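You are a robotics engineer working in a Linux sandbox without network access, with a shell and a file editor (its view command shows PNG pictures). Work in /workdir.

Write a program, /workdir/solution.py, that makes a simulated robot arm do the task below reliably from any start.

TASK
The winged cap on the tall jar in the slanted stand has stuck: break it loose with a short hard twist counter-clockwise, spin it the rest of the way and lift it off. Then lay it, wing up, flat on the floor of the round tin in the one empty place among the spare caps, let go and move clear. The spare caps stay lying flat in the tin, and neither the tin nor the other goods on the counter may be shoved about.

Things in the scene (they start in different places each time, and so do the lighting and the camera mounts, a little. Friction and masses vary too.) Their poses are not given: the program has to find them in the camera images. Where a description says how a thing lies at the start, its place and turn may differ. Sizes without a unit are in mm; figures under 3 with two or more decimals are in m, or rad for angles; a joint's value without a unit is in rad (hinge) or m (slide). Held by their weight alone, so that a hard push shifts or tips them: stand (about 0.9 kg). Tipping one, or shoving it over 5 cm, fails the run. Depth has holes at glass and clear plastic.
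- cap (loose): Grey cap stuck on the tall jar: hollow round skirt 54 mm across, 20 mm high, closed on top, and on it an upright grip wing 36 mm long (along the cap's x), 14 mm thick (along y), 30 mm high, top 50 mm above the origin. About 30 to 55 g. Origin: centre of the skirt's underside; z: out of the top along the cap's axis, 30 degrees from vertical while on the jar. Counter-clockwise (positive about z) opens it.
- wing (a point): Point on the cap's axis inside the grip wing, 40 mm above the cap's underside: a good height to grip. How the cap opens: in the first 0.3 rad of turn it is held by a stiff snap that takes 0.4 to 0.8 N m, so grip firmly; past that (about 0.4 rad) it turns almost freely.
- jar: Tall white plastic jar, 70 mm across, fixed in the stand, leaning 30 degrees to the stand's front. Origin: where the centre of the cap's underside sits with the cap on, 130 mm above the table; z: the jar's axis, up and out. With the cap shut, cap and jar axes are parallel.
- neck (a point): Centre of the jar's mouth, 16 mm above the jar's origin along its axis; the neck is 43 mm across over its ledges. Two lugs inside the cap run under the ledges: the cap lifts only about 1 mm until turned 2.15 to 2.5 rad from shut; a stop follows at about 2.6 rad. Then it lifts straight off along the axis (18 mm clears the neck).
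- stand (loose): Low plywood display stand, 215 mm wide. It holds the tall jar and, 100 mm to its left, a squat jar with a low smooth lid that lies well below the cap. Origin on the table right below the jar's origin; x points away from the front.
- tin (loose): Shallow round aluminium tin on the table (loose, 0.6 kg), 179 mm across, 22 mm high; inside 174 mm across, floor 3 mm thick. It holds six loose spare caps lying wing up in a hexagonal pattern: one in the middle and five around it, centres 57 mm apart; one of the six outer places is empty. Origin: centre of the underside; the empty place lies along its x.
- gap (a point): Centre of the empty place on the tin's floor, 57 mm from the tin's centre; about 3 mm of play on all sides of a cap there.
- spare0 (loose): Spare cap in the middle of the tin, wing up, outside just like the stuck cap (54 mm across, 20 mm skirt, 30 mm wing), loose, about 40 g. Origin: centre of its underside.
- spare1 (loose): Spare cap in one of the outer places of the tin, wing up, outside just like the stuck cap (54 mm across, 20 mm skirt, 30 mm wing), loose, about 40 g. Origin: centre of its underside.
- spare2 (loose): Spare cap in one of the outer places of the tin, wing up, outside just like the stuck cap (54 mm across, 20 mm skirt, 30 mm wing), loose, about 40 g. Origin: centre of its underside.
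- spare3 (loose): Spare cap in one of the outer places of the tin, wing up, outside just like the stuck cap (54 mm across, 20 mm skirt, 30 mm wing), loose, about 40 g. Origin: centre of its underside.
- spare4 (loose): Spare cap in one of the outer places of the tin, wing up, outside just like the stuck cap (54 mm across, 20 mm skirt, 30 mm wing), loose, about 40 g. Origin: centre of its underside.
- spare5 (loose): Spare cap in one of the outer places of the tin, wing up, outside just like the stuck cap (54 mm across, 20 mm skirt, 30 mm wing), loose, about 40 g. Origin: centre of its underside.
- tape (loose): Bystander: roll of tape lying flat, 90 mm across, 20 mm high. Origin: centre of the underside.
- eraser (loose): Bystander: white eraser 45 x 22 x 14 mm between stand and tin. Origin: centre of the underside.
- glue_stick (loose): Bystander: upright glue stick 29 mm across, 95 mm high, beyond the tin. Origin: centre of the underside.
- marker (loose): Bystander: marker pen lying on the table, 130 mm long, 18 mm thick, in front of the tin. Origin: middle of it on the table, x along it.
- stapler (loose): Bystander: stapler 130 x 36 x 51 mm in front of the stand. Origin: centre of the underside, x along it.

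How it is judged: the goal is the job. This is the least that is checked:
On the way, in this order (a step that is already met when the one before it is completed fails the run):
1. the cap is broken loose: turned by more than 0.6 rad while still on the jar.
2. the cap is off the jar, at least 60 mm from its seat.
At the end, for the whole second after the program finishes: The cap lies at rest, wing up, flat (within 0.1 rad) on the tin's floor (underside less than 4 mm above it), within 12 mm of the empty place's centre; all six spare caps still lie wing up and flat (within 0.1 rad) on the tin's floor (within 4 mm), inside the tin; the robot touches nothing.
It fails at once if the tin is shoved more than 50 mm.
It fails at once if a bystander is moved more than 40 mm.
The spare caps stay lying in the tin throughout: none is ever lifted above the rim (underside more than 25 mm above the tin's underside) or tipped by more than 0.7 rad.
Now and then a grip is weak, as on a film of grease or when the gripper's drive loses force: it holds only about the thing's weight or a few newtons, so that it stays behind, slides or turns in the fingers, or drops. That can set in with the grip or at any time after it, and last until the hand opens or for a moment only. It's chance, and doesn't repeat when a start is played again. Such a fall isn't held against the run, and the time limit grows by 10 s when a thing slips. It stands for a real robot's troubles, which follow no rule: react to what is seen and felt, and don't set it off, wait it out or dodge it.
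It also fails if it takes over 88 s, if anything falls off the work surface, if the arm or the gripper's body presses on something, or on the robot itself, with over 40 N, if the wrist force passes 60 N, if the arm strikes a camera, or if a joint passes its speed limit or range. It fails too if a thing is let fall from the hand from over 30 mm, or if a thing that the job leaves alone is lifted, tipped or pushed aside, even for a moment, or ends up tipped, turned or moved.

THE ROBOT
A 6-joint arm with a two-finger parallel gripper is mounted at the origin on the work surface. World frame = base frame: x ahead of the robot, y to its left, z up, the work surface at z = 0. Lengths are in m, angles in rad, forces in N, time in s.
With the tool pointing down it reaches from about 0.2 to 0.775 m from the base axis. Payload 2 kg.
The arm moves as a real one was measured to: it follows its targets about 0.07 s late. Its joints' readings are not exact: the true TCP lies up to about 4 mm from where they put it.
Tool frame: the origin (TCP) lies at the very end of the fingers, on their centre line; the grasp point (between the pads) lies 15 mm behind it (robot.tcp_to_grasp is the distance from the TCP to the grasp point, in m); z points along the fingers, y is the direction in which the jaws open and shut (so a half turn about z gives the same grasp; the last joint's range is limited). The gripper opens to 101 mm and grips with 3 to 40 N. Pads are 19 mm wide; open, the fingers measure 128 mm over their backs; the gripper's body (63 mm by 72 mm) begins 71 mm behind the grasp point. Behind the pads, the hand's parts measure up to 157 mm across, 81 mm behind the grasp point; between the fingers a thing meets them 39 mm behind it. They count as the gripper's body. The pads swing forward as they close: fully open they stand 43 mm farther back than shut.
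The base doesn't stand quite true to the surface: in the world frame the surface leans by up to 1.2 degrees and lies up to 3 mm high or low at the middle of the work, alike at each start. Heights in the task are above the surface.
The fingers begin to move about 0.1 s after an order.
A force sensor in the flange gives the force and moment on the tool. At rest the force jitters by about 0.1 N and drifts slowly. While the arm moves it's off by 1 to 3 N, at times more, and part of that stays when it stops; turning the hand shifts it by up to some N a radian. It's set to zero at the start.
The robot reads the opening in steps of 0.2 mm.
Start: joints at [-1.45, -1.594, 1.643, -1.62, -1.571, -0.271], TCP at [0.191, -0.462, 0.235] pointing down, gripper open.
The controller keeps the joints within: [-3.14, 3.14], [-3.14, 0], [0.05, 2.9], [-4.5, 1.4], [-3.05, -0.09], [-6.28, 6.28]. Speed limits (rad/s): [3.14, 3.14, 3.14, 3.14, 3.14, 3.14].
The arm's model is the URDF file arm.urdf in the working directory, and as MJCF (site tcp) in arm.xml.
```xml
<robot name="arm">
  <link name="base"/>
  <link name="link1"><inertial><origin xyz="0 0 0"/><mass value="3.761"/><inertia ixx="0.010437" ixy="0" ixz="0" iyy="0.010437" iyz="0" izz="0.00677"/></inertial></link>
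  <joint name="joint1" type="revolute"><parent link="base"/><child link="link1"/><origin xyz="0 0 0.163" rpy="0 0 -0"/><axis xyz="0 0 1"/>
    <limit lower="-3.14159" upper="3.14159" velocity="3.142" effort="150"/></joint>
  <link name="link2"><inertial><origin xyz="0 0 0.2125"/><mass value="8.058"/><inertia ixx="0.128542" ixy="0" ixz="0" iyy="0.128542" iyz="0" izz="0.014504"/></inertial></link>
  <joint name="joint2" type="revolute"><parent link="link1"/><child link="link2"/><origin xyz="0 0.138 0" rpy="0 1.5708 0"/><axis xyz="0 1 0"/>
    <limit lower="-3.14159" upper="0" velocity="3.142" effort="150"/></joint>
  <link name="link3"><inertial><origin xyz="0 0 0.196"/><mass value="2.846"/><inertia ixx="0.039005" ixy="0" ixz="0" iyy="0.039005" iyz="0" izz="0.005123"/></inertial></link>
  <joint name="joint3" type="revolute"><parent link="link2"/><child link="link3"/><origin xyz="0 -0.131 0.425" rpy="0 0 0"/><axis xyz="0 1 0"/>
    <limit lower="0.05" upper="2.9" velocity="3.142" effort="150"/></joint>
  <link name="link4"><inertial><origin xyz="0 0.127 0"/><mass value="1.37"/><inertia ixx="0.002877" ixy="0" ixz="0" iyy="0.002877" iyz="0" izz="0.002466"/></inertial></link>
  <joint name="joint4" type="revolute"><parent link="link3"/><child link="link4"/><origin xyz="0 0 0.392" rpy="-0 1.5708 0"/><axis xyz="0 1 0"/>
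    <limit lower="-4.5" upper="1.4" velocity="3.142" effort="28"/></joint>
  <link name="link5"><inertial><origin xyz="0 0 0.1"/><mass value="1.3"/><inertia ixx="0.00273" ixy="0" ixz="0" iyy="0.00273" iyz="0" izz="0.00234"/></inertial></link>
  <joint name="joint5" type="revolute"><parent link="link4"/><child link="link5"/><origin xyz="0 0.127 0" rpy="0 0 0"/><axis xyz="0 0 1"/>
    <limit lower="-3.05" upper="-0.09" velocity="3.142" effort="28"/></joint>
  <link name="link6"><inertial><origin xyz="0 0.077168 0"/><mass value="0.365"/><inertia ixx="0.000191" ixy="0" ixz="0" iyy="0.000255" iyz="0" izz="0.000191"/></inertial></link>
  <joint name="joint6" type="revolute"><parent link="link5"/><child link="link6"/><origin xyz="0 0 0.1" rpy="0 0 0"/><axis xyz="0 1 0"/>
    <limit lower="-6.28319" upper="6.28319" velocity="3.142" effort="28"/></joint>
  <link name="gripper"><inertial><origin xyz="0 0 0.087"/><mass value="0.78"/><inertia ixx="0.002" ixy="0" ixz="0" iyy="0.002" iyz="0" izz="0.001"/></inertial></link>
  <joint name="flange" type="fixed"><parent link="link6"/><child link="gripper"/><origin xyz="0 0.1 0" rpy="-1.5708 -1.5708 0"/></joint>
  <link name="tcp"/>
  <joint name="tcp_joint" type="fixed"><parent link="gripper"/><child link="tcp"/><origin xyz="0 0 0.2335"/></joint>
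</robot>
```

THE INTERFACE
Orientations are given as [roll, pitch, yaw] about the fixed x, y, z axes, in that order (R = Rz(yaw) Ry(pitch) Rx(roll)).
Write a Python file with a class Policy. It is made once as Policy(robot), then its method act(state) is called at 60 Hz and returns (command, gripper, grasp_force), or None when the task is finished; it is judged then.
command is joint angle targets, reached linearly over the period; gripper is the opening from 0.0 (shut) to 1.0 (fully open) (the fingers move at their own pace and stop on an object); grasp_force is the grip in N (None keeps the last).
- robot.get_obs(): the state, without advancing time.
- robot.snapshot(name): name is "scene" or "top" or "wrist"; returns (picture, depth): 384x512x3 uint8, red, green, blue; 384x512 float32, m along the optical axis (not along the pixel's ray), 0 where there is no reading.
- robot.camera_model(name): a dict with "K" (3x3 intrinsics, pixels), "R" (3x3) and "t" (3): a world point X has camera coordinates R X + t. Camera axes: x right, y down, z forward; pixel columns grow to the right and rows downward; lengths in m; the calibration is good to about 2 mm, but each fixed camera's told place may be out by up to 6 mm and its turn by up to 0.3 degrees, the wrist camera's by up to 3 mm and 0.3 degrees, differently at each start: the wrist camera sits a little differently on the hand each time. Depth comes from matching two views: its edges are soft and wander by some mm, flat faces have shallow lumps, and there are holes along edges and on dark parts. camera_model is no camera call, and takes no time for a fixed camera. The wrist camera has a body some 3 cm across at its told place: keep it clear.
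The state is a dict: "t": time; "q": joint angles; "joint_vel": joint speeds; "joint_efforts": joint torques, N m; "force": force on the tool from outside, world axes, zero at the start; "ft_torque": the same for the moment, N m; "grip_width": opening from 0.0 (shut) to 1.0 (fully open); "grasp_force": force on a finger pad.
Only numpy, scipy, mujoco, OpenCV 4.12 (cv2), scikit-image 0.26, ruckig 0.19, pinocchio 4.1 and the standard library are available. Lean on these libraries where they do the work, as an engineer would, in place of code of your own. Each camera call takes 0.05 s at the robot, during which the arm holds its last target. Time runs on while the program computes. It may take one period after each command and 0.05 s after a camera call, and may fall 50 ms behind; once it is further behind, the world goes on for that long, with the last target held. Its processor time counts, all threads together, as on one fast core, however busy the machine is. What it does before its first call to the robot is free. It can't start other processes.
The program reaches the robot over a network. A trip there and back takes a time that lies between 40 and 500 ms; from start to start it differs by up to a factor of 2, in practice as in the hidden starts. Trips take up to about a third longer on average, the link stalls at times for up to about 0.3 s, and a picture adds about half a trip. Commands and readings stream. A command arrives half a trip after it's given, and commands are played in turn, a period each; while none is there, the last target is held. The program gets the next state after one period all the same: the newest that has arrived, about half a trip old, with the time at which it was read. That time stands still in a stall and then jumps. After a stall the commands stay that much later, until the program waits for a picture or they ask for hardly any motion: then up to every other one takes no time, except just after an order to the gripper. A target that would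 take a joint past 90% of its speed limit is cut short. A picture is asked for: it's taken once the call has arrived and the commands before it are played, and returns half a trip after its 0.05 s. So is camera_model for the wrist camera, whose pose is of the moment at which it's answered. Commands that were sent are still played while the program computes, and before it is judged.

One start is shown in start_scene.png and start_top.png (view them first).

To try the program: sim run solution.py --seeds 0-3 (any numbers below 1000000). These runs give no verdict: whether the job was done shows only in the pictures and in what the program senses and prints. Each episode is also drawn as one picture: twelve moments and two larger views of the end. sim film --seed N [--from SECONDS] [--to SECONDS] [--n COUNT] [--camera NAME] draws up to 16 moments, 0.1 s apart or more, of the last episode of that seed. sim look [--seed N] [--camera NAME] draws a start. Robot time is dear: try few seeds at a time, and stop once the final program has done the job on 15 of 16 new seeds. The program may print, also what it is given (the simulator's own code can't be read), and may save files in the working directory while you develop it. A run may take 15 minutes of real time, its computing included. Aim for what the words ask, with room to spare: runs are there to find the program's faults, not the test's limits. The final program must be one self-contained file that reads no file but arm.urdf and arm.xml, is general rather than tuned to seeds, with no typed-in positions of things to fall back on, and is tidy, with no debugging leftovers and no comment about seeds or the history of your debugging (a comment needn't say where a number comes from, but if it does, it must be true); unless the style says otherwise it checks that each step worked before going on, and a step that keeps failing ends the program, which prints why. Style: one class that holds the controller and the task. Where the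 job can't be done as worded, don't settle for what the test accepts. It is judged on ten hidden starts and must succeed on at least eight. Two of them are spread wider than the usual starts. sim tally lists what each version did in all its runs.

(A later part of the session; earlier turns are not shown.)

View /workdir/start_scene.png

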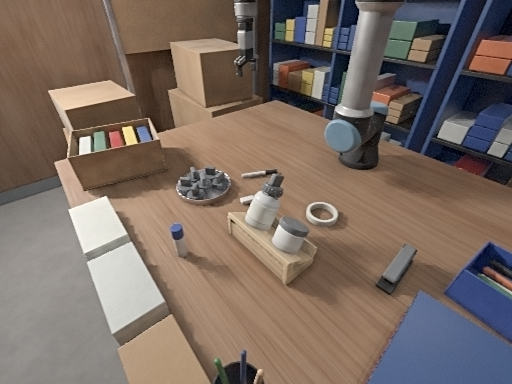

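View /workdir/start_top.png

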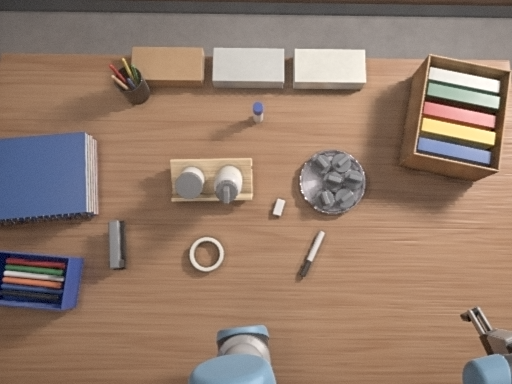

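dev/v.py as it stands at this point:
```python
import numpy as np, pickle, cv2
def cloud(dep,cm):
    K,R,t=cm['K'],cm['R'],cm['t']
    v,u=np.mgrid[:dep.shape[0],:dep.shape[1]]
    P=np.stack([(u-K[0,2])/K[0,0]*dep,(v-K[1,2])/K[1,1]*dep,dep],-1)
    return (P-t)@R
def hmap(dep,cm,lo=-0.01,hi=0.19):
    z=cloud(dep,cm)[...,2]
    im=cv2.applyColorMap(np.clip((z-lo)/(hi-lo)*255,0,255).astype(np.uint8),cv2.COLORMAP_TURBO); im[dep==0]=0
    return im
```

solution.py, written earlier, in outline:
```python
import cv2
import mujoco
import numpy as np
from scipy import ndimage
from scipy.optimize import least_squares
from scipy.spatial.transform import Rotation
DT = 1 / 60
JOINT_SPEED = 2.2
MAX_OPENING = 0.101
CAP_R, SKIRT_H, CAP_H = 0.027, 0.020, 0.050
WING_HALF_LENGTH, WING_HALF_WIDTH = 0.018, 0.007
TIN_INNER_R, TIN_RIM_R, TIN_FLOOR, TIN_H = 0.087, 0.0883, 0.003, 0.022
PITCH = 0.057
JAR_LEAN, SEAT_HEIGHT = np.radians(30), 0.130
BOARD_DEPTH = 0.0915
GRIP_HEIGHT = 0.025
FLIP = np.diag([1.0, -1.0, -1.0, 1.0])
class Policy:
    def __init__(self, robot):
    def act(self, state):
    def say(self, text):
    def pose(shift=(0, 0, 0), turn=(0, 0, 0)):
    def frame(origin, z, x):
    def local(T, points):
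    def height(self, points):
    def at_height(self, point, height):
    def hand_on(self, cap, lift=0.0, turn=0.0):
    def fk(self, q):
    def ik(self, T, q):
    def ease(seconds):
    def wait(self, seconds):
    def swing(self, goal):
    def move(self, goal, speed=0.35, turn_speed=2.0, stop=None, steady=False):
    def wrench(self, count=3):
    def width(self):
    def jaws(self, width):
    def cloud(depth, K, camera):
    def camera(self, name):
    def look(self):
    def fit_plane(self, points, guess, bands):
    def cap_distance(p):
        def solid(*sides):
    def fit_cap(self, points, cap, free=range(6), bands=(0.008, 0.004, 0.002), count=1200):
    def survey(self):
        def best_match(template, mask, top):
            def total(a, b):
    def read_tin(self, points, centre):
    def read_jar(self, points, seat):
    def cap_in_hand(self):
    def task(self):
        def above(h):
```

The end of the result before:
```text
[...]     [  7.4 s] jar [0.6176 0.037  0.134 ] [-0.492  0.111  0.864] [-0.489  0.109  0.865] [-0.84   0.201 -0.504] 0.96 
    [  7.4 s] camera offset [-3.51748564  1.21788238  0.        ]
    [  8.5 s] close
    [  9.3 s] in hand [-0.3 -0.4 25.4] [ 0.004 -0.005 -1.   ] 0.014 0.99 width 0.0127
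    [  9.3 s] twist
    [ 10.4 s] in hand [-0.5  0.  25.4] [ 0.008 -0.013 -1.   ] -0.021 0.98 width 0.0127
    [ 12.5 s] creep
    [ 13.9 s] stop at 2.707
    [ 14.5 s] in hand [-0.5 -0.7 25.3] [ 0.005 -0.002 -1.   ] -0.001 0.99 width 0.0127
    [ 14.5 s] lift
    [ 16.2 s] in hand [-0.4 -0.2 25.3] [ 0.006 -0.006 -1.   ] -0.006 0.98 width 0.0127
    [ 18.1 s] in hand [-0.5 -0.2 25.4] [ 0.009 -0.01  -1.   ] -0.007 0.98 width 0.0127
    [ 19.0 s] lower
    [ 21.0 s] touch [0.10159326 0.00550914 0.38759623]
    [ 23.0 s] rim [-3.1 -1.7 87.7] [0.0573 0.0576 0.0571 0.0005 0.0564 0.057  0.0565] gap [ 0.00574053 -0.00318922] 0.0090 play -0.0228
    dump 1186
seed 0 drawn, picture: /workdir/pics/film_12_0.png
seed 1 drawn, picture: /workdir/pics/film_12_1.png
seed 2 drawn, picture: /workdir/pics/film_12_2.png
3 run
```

```bash
cd /workdir; cat > dev/tr.py <<'E'
import sys; sys.path[:0]=['.','dev']
from v import *
import solution
np.set_printoptions(suppress=True,precision=2,linewidth=170)
class R:
    def get_obs(s): return {'q':np.zeros(6),'t':0}
p=solution.Policy(R())
D=pickle.load(open(f'd/r_{sys.argv[1]}.pkl','rb'));L=np.array(D['log'])
a,b,n=float(sys.argv[2]),float(sys.argv[3]),int(sys.argv[4])
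for l in L[(L[:,0]>a)&(L[:,0]<b)][::n]:
    T=p.fk(l[1:7]);C=p.fk(l[15:21]);R=T[:3,:3]
    print('%.2f q6 %.3f cmd %.3f z %.1f cz %.1f'%(l[0],l[6],l[20],T[2,3]*1e3,C[2,3]*1e3),'F',l[7:10],'Fax %.1f Mz %.3f'%(R[:,2]@l[7:10],R[:,2]@l[10:13]),'w %.1f g %.1f'%(l[13]*101,l[14]))
E
python dev/tr.py 1186 8.3 16.3 5; python dev/tr.py 1186 19 22 4
```

View /workdir/pics/film_12_0.png

```text
8.32 q6 3.221 cmd 3.219 z 172.3 cz 157.9 F [-2.59 -0.58 -0.39] Fax -0.9 Mz -0.009 w 39.9 g 0.0
8.39 q6 3.220 cmd 3.219 z 166.0 cz 154.5 F [-2.21 -0.5  -0.71] Fax -0.4 Mz -0.011 w 39.9 g 0.0
8.48 q6 3.219 cmd 3.219 z 158.9 cz 153.9 F [-1.98 -1.01 -0.52] Fax -0.4 Mz -0.009 w 39.9 g 0.0
8.57 q6 3.219 cmd 3.219 z 154.9 cz 153.9 F [-2.88 -0.82 -1.4 ] Fax -0.1 Mz -0.020 w 39.9 g 0.0
8.65 q6 3.219 cmd 3.219 z 153.8 cz 153.9 F [-2.55 -1.   -0.45] Fax -0.7 Mz -0.012 w 39.9 g 0.0
8.73 q6 3.219 cmd 3.219 z 153.8 cz 153.9 F [-2.69 -0.81 -0.99] Fax -0.4 Mz -0.014 w 37.1 g 0.0
8.81 q6 3.219 cmd 3.219 z 153.9 cz 153.9 F [-2.36 -1.4  -0.51] Fax -0.6 Mz -0.025 w 27.6 g 0.0
8.90 q6 3.219 cmd 3.219 z 153.9 cz 153.9 F [-2.42 -0.83 -0.84] Fax -0.4 Mz -0.018 w 15.8 g 0.0
8.98 q6 3.219 cmd 3.219 z 154.1 cz 153.9 F [-4.29 -0.13  1.53] Fax -3.4 Mz -0.008 w 12.7 g 34.7
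9.07 q6 3.219 cmd 3.219 z 154.1 cz 153.9 F [-4.33 -0.38  1.51] Fax -3.4 Mz -0.009 w 12.7 g 34.7
9.15 q6 3.219 cmd 3.219 z 154.1 cz 153.9 F [-4.25 -0.31  1.43] Fax -3.3 Mz -0.011 w 12.7 g 34.7
9.22 q6 3.218 cmd 3.219 z 154.1 cz 153.9 F [-4.11 -0.3   1.23] Fax -3.0 Mz -0.014 w 12.7 g 34.7
9.51 q6 3.219 cmd 3.217 z 154.1 cz 153.9 F [-4.25 -0.29  1.73] Fax -3.5 Mz -0.013 w 12.7 g 34.7
9.59 q6 3.219 cmd 3.187 z 154.1 cz 153.9 F [-4.57 -0.32  1.54] Fax -3.5 Mz -0.015 w 12.7 g 34.7
9.62 q6 3.218 cmd 3.109 z 154.1 cz 153.9 F [-4.46 -0.24  1.48] Fax -3.4 Mz -0.024 w 12.7 g 34.7
9.76 q6 3.207 cmd 2.985 z 154.1 cz 153.9 F [-4.29  0.18  1.7 ] Fax -3.6 Mz -0.000 w 12.7 g 34.6
9.85 q6 3.196 cmd 2.839 z 154.2 cz 153.9 F [-4.3   0.31  1.34] Fax -3.3 Mz 0.047 w 12.7 g 34.7
9.93 q6 3.138 cmd 2.698 z 154.1 cz 153.9 F [-3.15 -0.99 -0.57] Fax -0.9 Mz 0.355 w 12.7 g 34.5
10.02 q6 3.031 cmd 2.591 z 153.9 cz 153.9 F [-2.72 -0.93 -0.23] Fax -1.0 Mz 0.490 w 12.7 g 35.0
10.10 q6 2.893 cmd 2.533 z 153.9 cz 153.9 F [-0.91 -2.15 -1.2 ] Fax 0.8 Mz 0.739 w 12.7 g 38.4
10.18 q6 2.750 cmd 2.519 z 154.4 cz 153.9 F [-2.33 -5.21  2.54] Fax -2.7 Mz 0.607 w 12.7 g 37.9
10.27 q6 2.630 cmd 2.519 z 154.1 cz 153.9 F [-0.71 -0.22  2.33] Fax -2.3 Mz -0.173 w 12.7 g 35.5
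10.33 q6 2.565 cmd 2.519 z 154.3 cz 153.9 F [-2.02 -2.16  2.4 ] Fax -2.8 Mz -0.010 w 12.7 g 35.4
10.63 q6 2.519 cmd 2.518 z 154.4 cz 153.9 F [-2.59 -2.71  2.08] Fax -2.8 Mz 0.024 w 12.7 g 35.4
10.71 q6 2.519 cmd 2.513 z 154.4 cz 153.9 F [-1.99 -2.64  2.32] Fax -2.7 Mz 0.038 w 12.7 g 35.4
10.79 q6 2.518 cmd 2.491 z 154.4 cz 153.9 F [-2.34 -2.67  2.54] Fax -3.0 Mz 0.033 w 12.7 g 35.4
10.88 q6 2.513 cmd 2.447 z 154.5 cz 153.9 F [-2.75 -2.71  2.34] Fax -3.1 Mz 0.061 w 12.7 g 35.4
10.97 q6 2.491 cmd 2.378 z 154.4 cz 153.9 F [-1.88 -2.07  3.35] Fax -3.6 Mz 0.106 w 12.7 g 35.5
11.04 q6 2.454 cmd 2.282 z 154.5 cz 153.9 F [-1.97 -1.41  2.93] Fax -3.3 Mz 0.111 w 12.7 g 35.5
11.13 q6 2.380 cmd 2.162 z 154.4 cz 153.9 F [-2.02 -0.78  2.74] Fax -3.3 Mz 0.108 w 12.7 g 35.5
11.22 q6 2.286 cmd 2.021 z 154.4 cz 153.9 F [-1.9  -0.92  3.7 ] Fax -4.0 Mz 0.104 w 12.7 g 35.5
11.30 q6 2.177 cmd 1.866 z 154.4 cz 153.9 F [-1.81 -1.85  3.74] Fax -3.9 Mz 0.092 w 12.7 g 35.6
11.38 q6 2.044 cmd 1.702 z 154.5 cz 153.9 F [-1.52 -1.79  3.16] Fax -3.3 Mz 0.069 w 12.7 g 35.7
11.47 q6 1.891 cmd 1.536 z 154.5 cz 153.9 F [-0.15 -1.26  2.95] Fax -2.5 Mz 0.039 w 12.7 g 35.6
11.55 q6 1.729 cmd 1.377 z 154.5 cz 153.9 F [-0.61 -0.03  4.25] Fax -4.0 Mz 0.032 w 12.7 g 35.6
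11.62 q6 1.597 cmd 1.229 z 154.5 cz 153.9 F [0.01 1.15 2.82] Fax -2.6 Mz 0.036 w 12.7 g 35.6
11.71 q6 1.420 cmd 1.100 z 154.5 cz 153.9 F [0.51 0.02 4.06] Fax -3.3 Mz 0.045 w 12.7 g 35.6
11.79 q6 1.269 cmd 0.995 z 154.5 cz 153.9 F [0.74 1.02 4.88] Fax -4.0 Mz 0.062 w 12.7 g 35.6
11.88 q6 1.123 cmd 0.914 z 154.6 cz 153.9 F [ 0.78 -0.08  4.46] Fax -3.5 Mz 0.047 w 12.7 g 35.7
11.96 q6 1.023 cmd 0.860 z 154.8 cz 153.9 F [0.76 0.68 5.93] Fax -4.8 Mz 0.043 w 12.7 g 35.8
12.05 q6 0.929 cmd 0.831 z 154.8 cz 153.9 F [0.65 0.8  5.12] Fax -4.2 Mz 0.062 w 12.7 g 35.8
12.13 q6 0.871 cmd 0.820 z 154.8 cz 153.9 F [0.63 1.73 4.74] Fax -4.0 Mz 0.057 w 12.7 g 35.8
12.22 q6 0.837 cmd 0.819 z 154.8 cz 153.9 F [1.16 0.96 5.93] Fax -4.7 Mz 0.045 w 12.7 g 35.8
12.30 q6 0.822 cmd 0.819 z 154.8 cz 153.9 F [0.92 1.52 5.76] Fax -4.7 Mz 0.053 w 12.7 g 35.8
12.38 q6 0.819 cmd 0.819 z 154.9 cz 153.9 F [0.89 1.08 5.74] Fax -4.6 Mz 0.055 w 12.7 g 35.8
12.47 q6 0.819 cmd 0.819 z 154.9 cz 153.9 F [0.96 0.93 5.63] Fax -4.5 Mz 0.048 w 12.7 g 35.8
12.54 q6 0.819 cmd 0.806 z 154.8 cz 153.9 F [0.87 1.19 5.8 ] Fax -4.7 Mz 0.045 w 12.7 g 35.8
12.63 q6 0.819 cmd 0.786 z 154.8 cz 153.9 F [1.04 0.82 5.62] Fax -4.4 Mz 0.038 w 12.7 g 35.8
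12.72 q6 0.808 cmd 0.765 z 154.8 cz 153.9 F [1.05 1.17 5.93] Fax -4.7 Mz 0.050 w 12.7 g 35.8
12.80 q6 0.789 cmd 0.744 z 154.8 cz 153.9 F [0.44 1.76 5.34] Fax -4.6 Mz 0.056 w 12.7 g 35.8
12.88 q6 0.768 cmd 0.724 z 154.8 cz 153.9 F [0.55 2.07 5.57] Fax -4.8 Mz 0.054 w 12.7 g 35.8
12.97 q6 0.748 cmd 0.703 z 154.9 cz 153.9 F [0.69 1.75 5.86] Fax -4.9 Mz 0.064 w 12.7 g 35.8
13.05 q6 0.727 cmd 0.683 z 154.9 cz 153.9 F [1.27 2.2  5.42] Fax -4.3 Mz 0.056 w 12.7 g 35.8
13.12 q6 0.709 cmd 0.662 z 154.9 cz 153.9 F [0.28 1.51 6.03] Fax -5.2 Mz 0.050 w 12.7 g 35.8
13.22 q6 0.686 cmd 0.641 z 154.9 cz 153.9 F [0.25 1.56 5.53] Fax -4.8 Mz 0.059 w 12.7 g 35.8
13.29 q6 0.668 cmd 0.621 z 154.9 cz 153.9 F [0.97 2.5  6.2 ] Fax -5.2 Mz 0.059 w 12.7 g 35.8
13.38 q6 0.645 cmd 0.600 z 154.9 cz 153.9 F [0.19 0.95 5.76] Fax -5.0 Mz 0.053 w 12.7 g 35.8
13.46 q6 0.626 cmd 0.580 z 154.9 cz 153.9 F [0.16 1.45 6.15] Fax -5.4 Mz 0.060 w 12.7 g 35.9
13.55 q6 0.604 cmd 0.559 z 154.9 cz 153.9 F [0.15 2.2  5.8 ] Fax -5.2 Mz 0.062 w 12.7 g 35.9
13.63 q6 0.583 cmd 0.539 z 154.9 cz 153.9 F [1.66 2.33 6.09] Fax -4.7 Mz 0.059 w 12.7 g 35.9
13.71 q6 0.565 cmd 0.518 z 154.9 cz 153.9 F [0.27 1.78 5.43] Fax -4.8 Mz 0.061 w 12.7 g 35.9
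13.80 q6 0.542 cmd 0.497 z 154.9 cz 153.9 F [1.02 2.02 5.54] Fax -4.5 Mz 0.058 w 12.7 g 35.9
13.88 q6 0.521 cmd 0.477 z 154.9 cz 153.9 F [0.82 2.64 5.96] Fax -5.0 Mz 0.042 w 12.7 g 35.9
13.97 q6 0.501 cmd 0.471 z 154.9 cz 153.9 F [0.4  3.09 5.7 ] Fax -5.1 Mz 0.075 w 12.7 g 35.9
14.04 q6 0.482 cmd 0.495 z 154.9 cz 153.9 F [0.44 3.06 5.59] Fax -5.0 Mz 0.069 w 12.7 g 35.9
14.12 q6 0.472 cmd 0.535 z 154.9 cz 153.9 F [0.78 2.66 5.54] Fax -4.7 Mz 0.058 w 12.7 g 35.9
14.22 q6 0.492 cmd 0.559 z 154.8 cz 153.9 F [0.76 3.83 4.03] Fax -3.5 Mz 0.043 w 12.7 g 35.7
14.29 q6 0.524 cmd 0.561 z 154.6 cz 153.9 F [0.41 4.71 3.35] Fax -3.2 Mz 0.030 w 12.7 g 35.6
14.38 q6 0.554 cmd 0.561 z 154.5 cz 153.9 F [0.78 4.75 3.94] Fax -3.6 Mz -0.017 w 12.7 g 35.6
14.46 q6 0.560 cmd 0.561 z 154.4 cz 153.9 F [0.86 5.17 3.74] Fax -3.4 Mz -0.037 w 12.7 g 35.6
14.75 q6 0.561 cmd 0.561 z 154.4 cz 154.6 F [1.23 4.74 3.78] Fax -3.2 Mz -0.028 w 12.7 g 35.6
14.83 q6 0.561 cmd 0.561 z 154.5 cz 155.3 F [0.97 4.69 2.83] Fax -2.5 Mz -0.024 w 12.7 g 35.6
14.92 q6 0.561 cmd 0.561 z 154.7 cz 156.0 F [0.85 3.08 0.3 ] Fax -0.2 Mz -0.003 w 12.7 g 35.2
14.99 q6 0.561 cmd 0.561 z 155.2 cz 156.7 F [0.9  2.76 0.12] Fax 0.0 Mz 0.019 w 12.7 g 35.2
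15.08 q6 0.561 cmd 0.562 z 155.9 cz 157.4 F [ 0.35  2.64 -0.03] Fax -0.1 Mz 0.029 w 12.7 g 35.2
15.17 q6 0.561 cmd 0.562 z 156.6 cz 158.1 F [ 0.07  2.05 -0.11] Fax -0.1 Mz 0.035 w 12.7 g 35.2
15.24 q6 0.562 cmd 0.562 z 157.2 cz 158.8 F [0.95 1.82 0.12] Fax 0.2 Mz 0.037 w 12.7 g 35.2
15.32 q6 0.562 cmd 0.562 z 157.9 cz 159.2 F [1.04 2.39 0.3 ] Fax -0.0 Mz 0.028 w 12.7 g 35.2
15.42 q6 0.562 cmd 0.562 z 158.7 cz 161.4 F [1.82 1.9  0.36] Fax 0.4 Mz 0.023 w 12.7 g 35.2
15.50 q6 0.562 cmd 0.563 z 159.3 cz 167.1 F [1.13 2.46 0.64] Fax -0.3 Mz 0.035 w 12.7 g 35.2
15.57 q6 0.562 cmd 0.564 z 160.6 cz 176.1 F [ 0.54  1.95 -0.38] Fax 0.4 Mz 0.024 w 12.7 g 35.2
15.67 q6 0.563 cmd 0.565 z 165.8 cz 186.8 F [ 2.17  2.05 -0.56] Fax 1.3 Mz 0.026 w 12.7 g 35.2
15.74 q6 0.563 cmd 0.566 z 173.2 cz 197.0 F [ 0.13  0.97 -0.4 ] Fax 0.3 Mz 0.028 w 12.7 g 35.2
15.82 q6 0.565 cmd 0.567 z 183.7 cz 204.8 F [0.1  0.89 0.37] Fax -0.4 Mz 0.026 w 12.7 g 35.2
15.92 q6 0.566 cmd 0.568 z 195.3 cz 209.1 F [-0.63  1.51  0.57] Fax -1.0 Mz 0.030 w 12.7 g 35.2
16.00 q6 0.567 cmd 0.568 z 203.6 cz 210.1 F [-0.88 -0.5   0.86] Fax -1.1 Mz 0.009 w 12.7 g 35.2
16.08 q6 0.568 cmd 0.568 z 208.6 cz 210.1 F [-0.49  0.78  0.44] Fax -0.7 Mz 0.010 w 12.7 g 35.2
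16.16 q6 0.568 cmd 0.568 z 210.1 cz 210.1 F [-0.21  0.34 -0.01] Fax -0.1 Mz 0.016 w 12.7 g 35.2
19.15 q6 -0.627 cmd -0.627 z 63.9 cz 61.1 F [-0.68  1.68 -0.31] Fax 0.3 Mz 0.012 w 12.7 g 35.2
19.21 q6 -0.627 cmd -0.627 z 63.9 cz 59.4 F [-0.69  2.05 -0.35] Fax 0.3 Mz 0.014 w 12.7 g 35.2
19.28 q6 -0.627 cmd -0.627 z 63.8 cz 57.8 F [-0.64  1.89  0.01] Fax -0.0 Mz 0.008 w 12.7 g 35.2
19.35 q6 -0.627 cmd -0.627 z 62.8 cz 56.1 F [-0.07  1.06 -0.24] Fax 0.2 Mz 0.007 w 12.7 g 35.2
19.42 q6 -0.627 cmd -0.627 z 61.2 cz 54.5 F [-0.14  0.79 -0.97] Fax 1.0 Mz -0.002 w 12.7 g 35.2
19.48 q6 -0.627 cmd -0.627 z 59.7 cz 52.9 F [ 0.    1.57 -0.73] Fax 0.7 Mz -0.002 w 12.7 g 35.2
19.55 q6 -0.627 cmd -0.627 z 57.9 cz 51.2 F [-0.79  1.23 -0.47] Fax 0.4 Mz 0.015 w 12.7 g 35.2
19.61 q6 -0.627 cmd -0.627 z 56.5 cz 49.6 F [-0.79  1.08  0.25] Fax -0.3 Mz 0.022 w 12.7 g 35.2
19.68 q6 -0.627 cmd -0.628 z 54.6 cz 47.9 F [-0.28  0.72 -0.46] Fax 0.5 Mz 0.007 w 12.7 g 35.2
19.75 q6 -0.627 cmd -0.628 z 52.9 cz 46.3 F [ 0.35  1.09 -0.3 ] Fax 0.3 Mz -0.004 w 12.7 g 35.2
19.81 q6 -0.627 cmd -0.628 z 51.5 cz 44.7 F [-0.11  1.63 -0.39] Fax 0.4 Mz -0.002 w 12.7 g 35.2
19.88 q6 -0.628 cmd -0.628 z 49.7 cz 43.0 F [-0.49  1.32 -0.25] Fax 0.2 Mz 0.003 w 12.7 g 35.2
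19.95 q6 -0.628 cmd -0.628 z 48.0 cz 41.4 F [ 0.6   1.73 -0.84] Fax 0.8 Mz 0.005 w 12.7 g 35.2
20.02 q6 -0.628 cmd -0.628 z 46.4 cz 39.7 F [-0.25  0.99 -0.19] Fax 0.2 Mz -0.001 w 12.7 g 35.2
20.07 q6 -0.628 cmd -0.628 z 45.0 cz 38.8 F [-0.61  0.8  -0.55] Fax 0.5 Mz 0.011 w 12.7 g 35.2
20.15 q6 -0.628 cmd -0.628 z 43.1 cz 38.4 F [-0.22  0.95 -0.61] Fax 0.6 Mz 0.010 w 12.7 g 35.2
20.22 q6 -0.628 cmd -0.628 z 41.5 cz 38.1 F [-0.31  1.74 -0.63] Fax 0.6 Mz 0.001 w 12.7 g 35.2
20.27 q6 -0.628 cmd -0.628 z 40.0 cz 37.8 F [-0.16  1.45 -0.41] Fax 0.4 Mz -0.003 w 12.7 g 35.2
20.35 q6 -0.628 cmd -0.628 z 38.8 cz 37.4 F [-0.19  0.8  -0.6 ] Fax 0.6 Mz 0.000 w 12.7 g 35.2
20.41 q6 -0.628 cmd -0.628 z 38.4 cz 37.1 F [-0.03  0.99 -0.74] Fax 0.7 Mz 0.009 w 12.7 g 35.2
20.48 q6 -0.628 cmd -0.628 z 38.1 cz 36.8 F [ 0.23  1.33 -0.33] Fax 0.3 Mz 0.001 w 12.7 g 35.2
20.55 q6 -0.628 cmd -0.628 z 37.8 cz 36.5 F [ 0.15  0.86 -0.69] Fax 0.7 Mz -0.004 w 12.7 g 35.2
20.62 q6 -0.628 cmd -0.628 z 37.5 cz 36.1 F [ 0.06  1.29 -0.69] Fax 0.7 Mz -0.003 w 12.7 g 35.2
20.68 q6 -0.628 cmd -0.628 z 37.2 cz 35.8 F [-0.02  1.47 -0.52] Fax 0.5 Mz 0.001 w 12.7 g 35.2
20.75 q6 -0.628 cmd -0.628 z 36.8 cz 35.5 F [-0.33  1.32 -0.48] Fax 0.5 Mz 0.006 w 12.7 g 35.2
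20.82 q6 -0.628 cmd -0.628 z 36.5 cz 35.1 F [-0.32  1.23 -0.32] Fax 0.3 Mz 0.007 w 12.7 g 35.2
20.88 q6 -0.628 cmd -0.628 z 36.1 cz 34.8 F [-0.28  1.11 -0.47] Fax 0.5 Mz 0.003 w 12.7 g 35.2
20.95 q6 -0.628 cmd -0.628 z 35.8 cz 34.5 F [-0.18  1.28 -0.42] Fax 0.4 Mz 0.007 w 12.7 g 35.2
21.01 q6 -0.628 cmd -0.628 z 35.6 cz 34.2 F [-0.25  2.77  3.9 ] Fax -3.9 Mz 0.018 w 12.7 g 35.8
21.07 q6 -0.628 cmd -0.628 z 35.5 cz 34.2 F [-0.66  3.8   7.18] Fax -7.2 Mz 0.030 w 12.7 g 36.3
21.13 q6 -0.628 cmd -0.628 z 35.5 cz 34.2 F [-1.75  3.9  10.83] Fax -10.9 Mz 0.024 w 12.7 g 36.8
21.22 q6 -0.628 cmd -0.628 z 35.4 cz 34.2 F [-3.53  4.92 16.85] Fax -17.0 Mz 0.010 w 12.7 g 37.7
21.28 q6 -0.628 cmd -0.628 z 35.3 cz 34.2 F [-4.27  4.98 18.98] Fax -19.1 Mz 0.011 w 12.7 g 38.1
21.35 q6 -0.628 cmd -0.628 z 35.2 cz 34.2 F [-0.25  1.28 -0.03] Fax 0.0 Mz -0.001 w 14.9 g 0.0
21.41 q6 -0.628 cmd -0.628 z 34.4 cz 34.2 F [-0.03  1.09 -0.63] Fax 0.6 Mz 0.006 w 21.9 g 0.0
21.48 q6 -0.628 cmd -0.628 z 34.2 cz 34.2 F [-0.07  1.33  0.11] Fax -0.1 Mz -0.001 w 27.0 g 0.0
21.55 q6 -0.628 cmd -0.628 z 34.2 cz 34.2 F [0.16 1.34 0.07] Fax -0.1 Mz 0.000 w 27.0 g 0.0
21.62 q6 -0.628 cmd -0.628 z 34.2 cz 34.2 F [0.13 1.51 0.1 ] Fax -0.1 Mz 0.003 w 27.0 g 0.0
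21.68 q6 -0.628 cmd -0.628 z 34.2 cz 34.9 F [ 0.19  1.34 -0.02] Fax 0.0 Mz 0.003 w 27.0 g 0.0
21.75 q6 -0.628 cmd -0.628 z 34.2 cz 37.8 F [-0.1   1.39 -0.01] Fax -0.0 Mz -0.007 w 27.0 g 0.0
21.82 q6 -0.628 cmd -0.628 z 34.2 cz 43.7 F [0.22 1.52 0.11] Fax -0.1 Mz 0.001 w 27.0 g 0.0
21.88 q6 -0.628 cmd -0.627 z 34.2 cz 52.6 F [0.15 0.73 0.27] Fax -0.3 Mz 0.001 w 27.0 g 0.0
21.94 q6 -0.628 cmd -0.627 z 34.7 cz 63.9 F [ 0.28  0.39 -0.13] Fax 0.1 Mz -0.010 w 27.0 g 0.0
```

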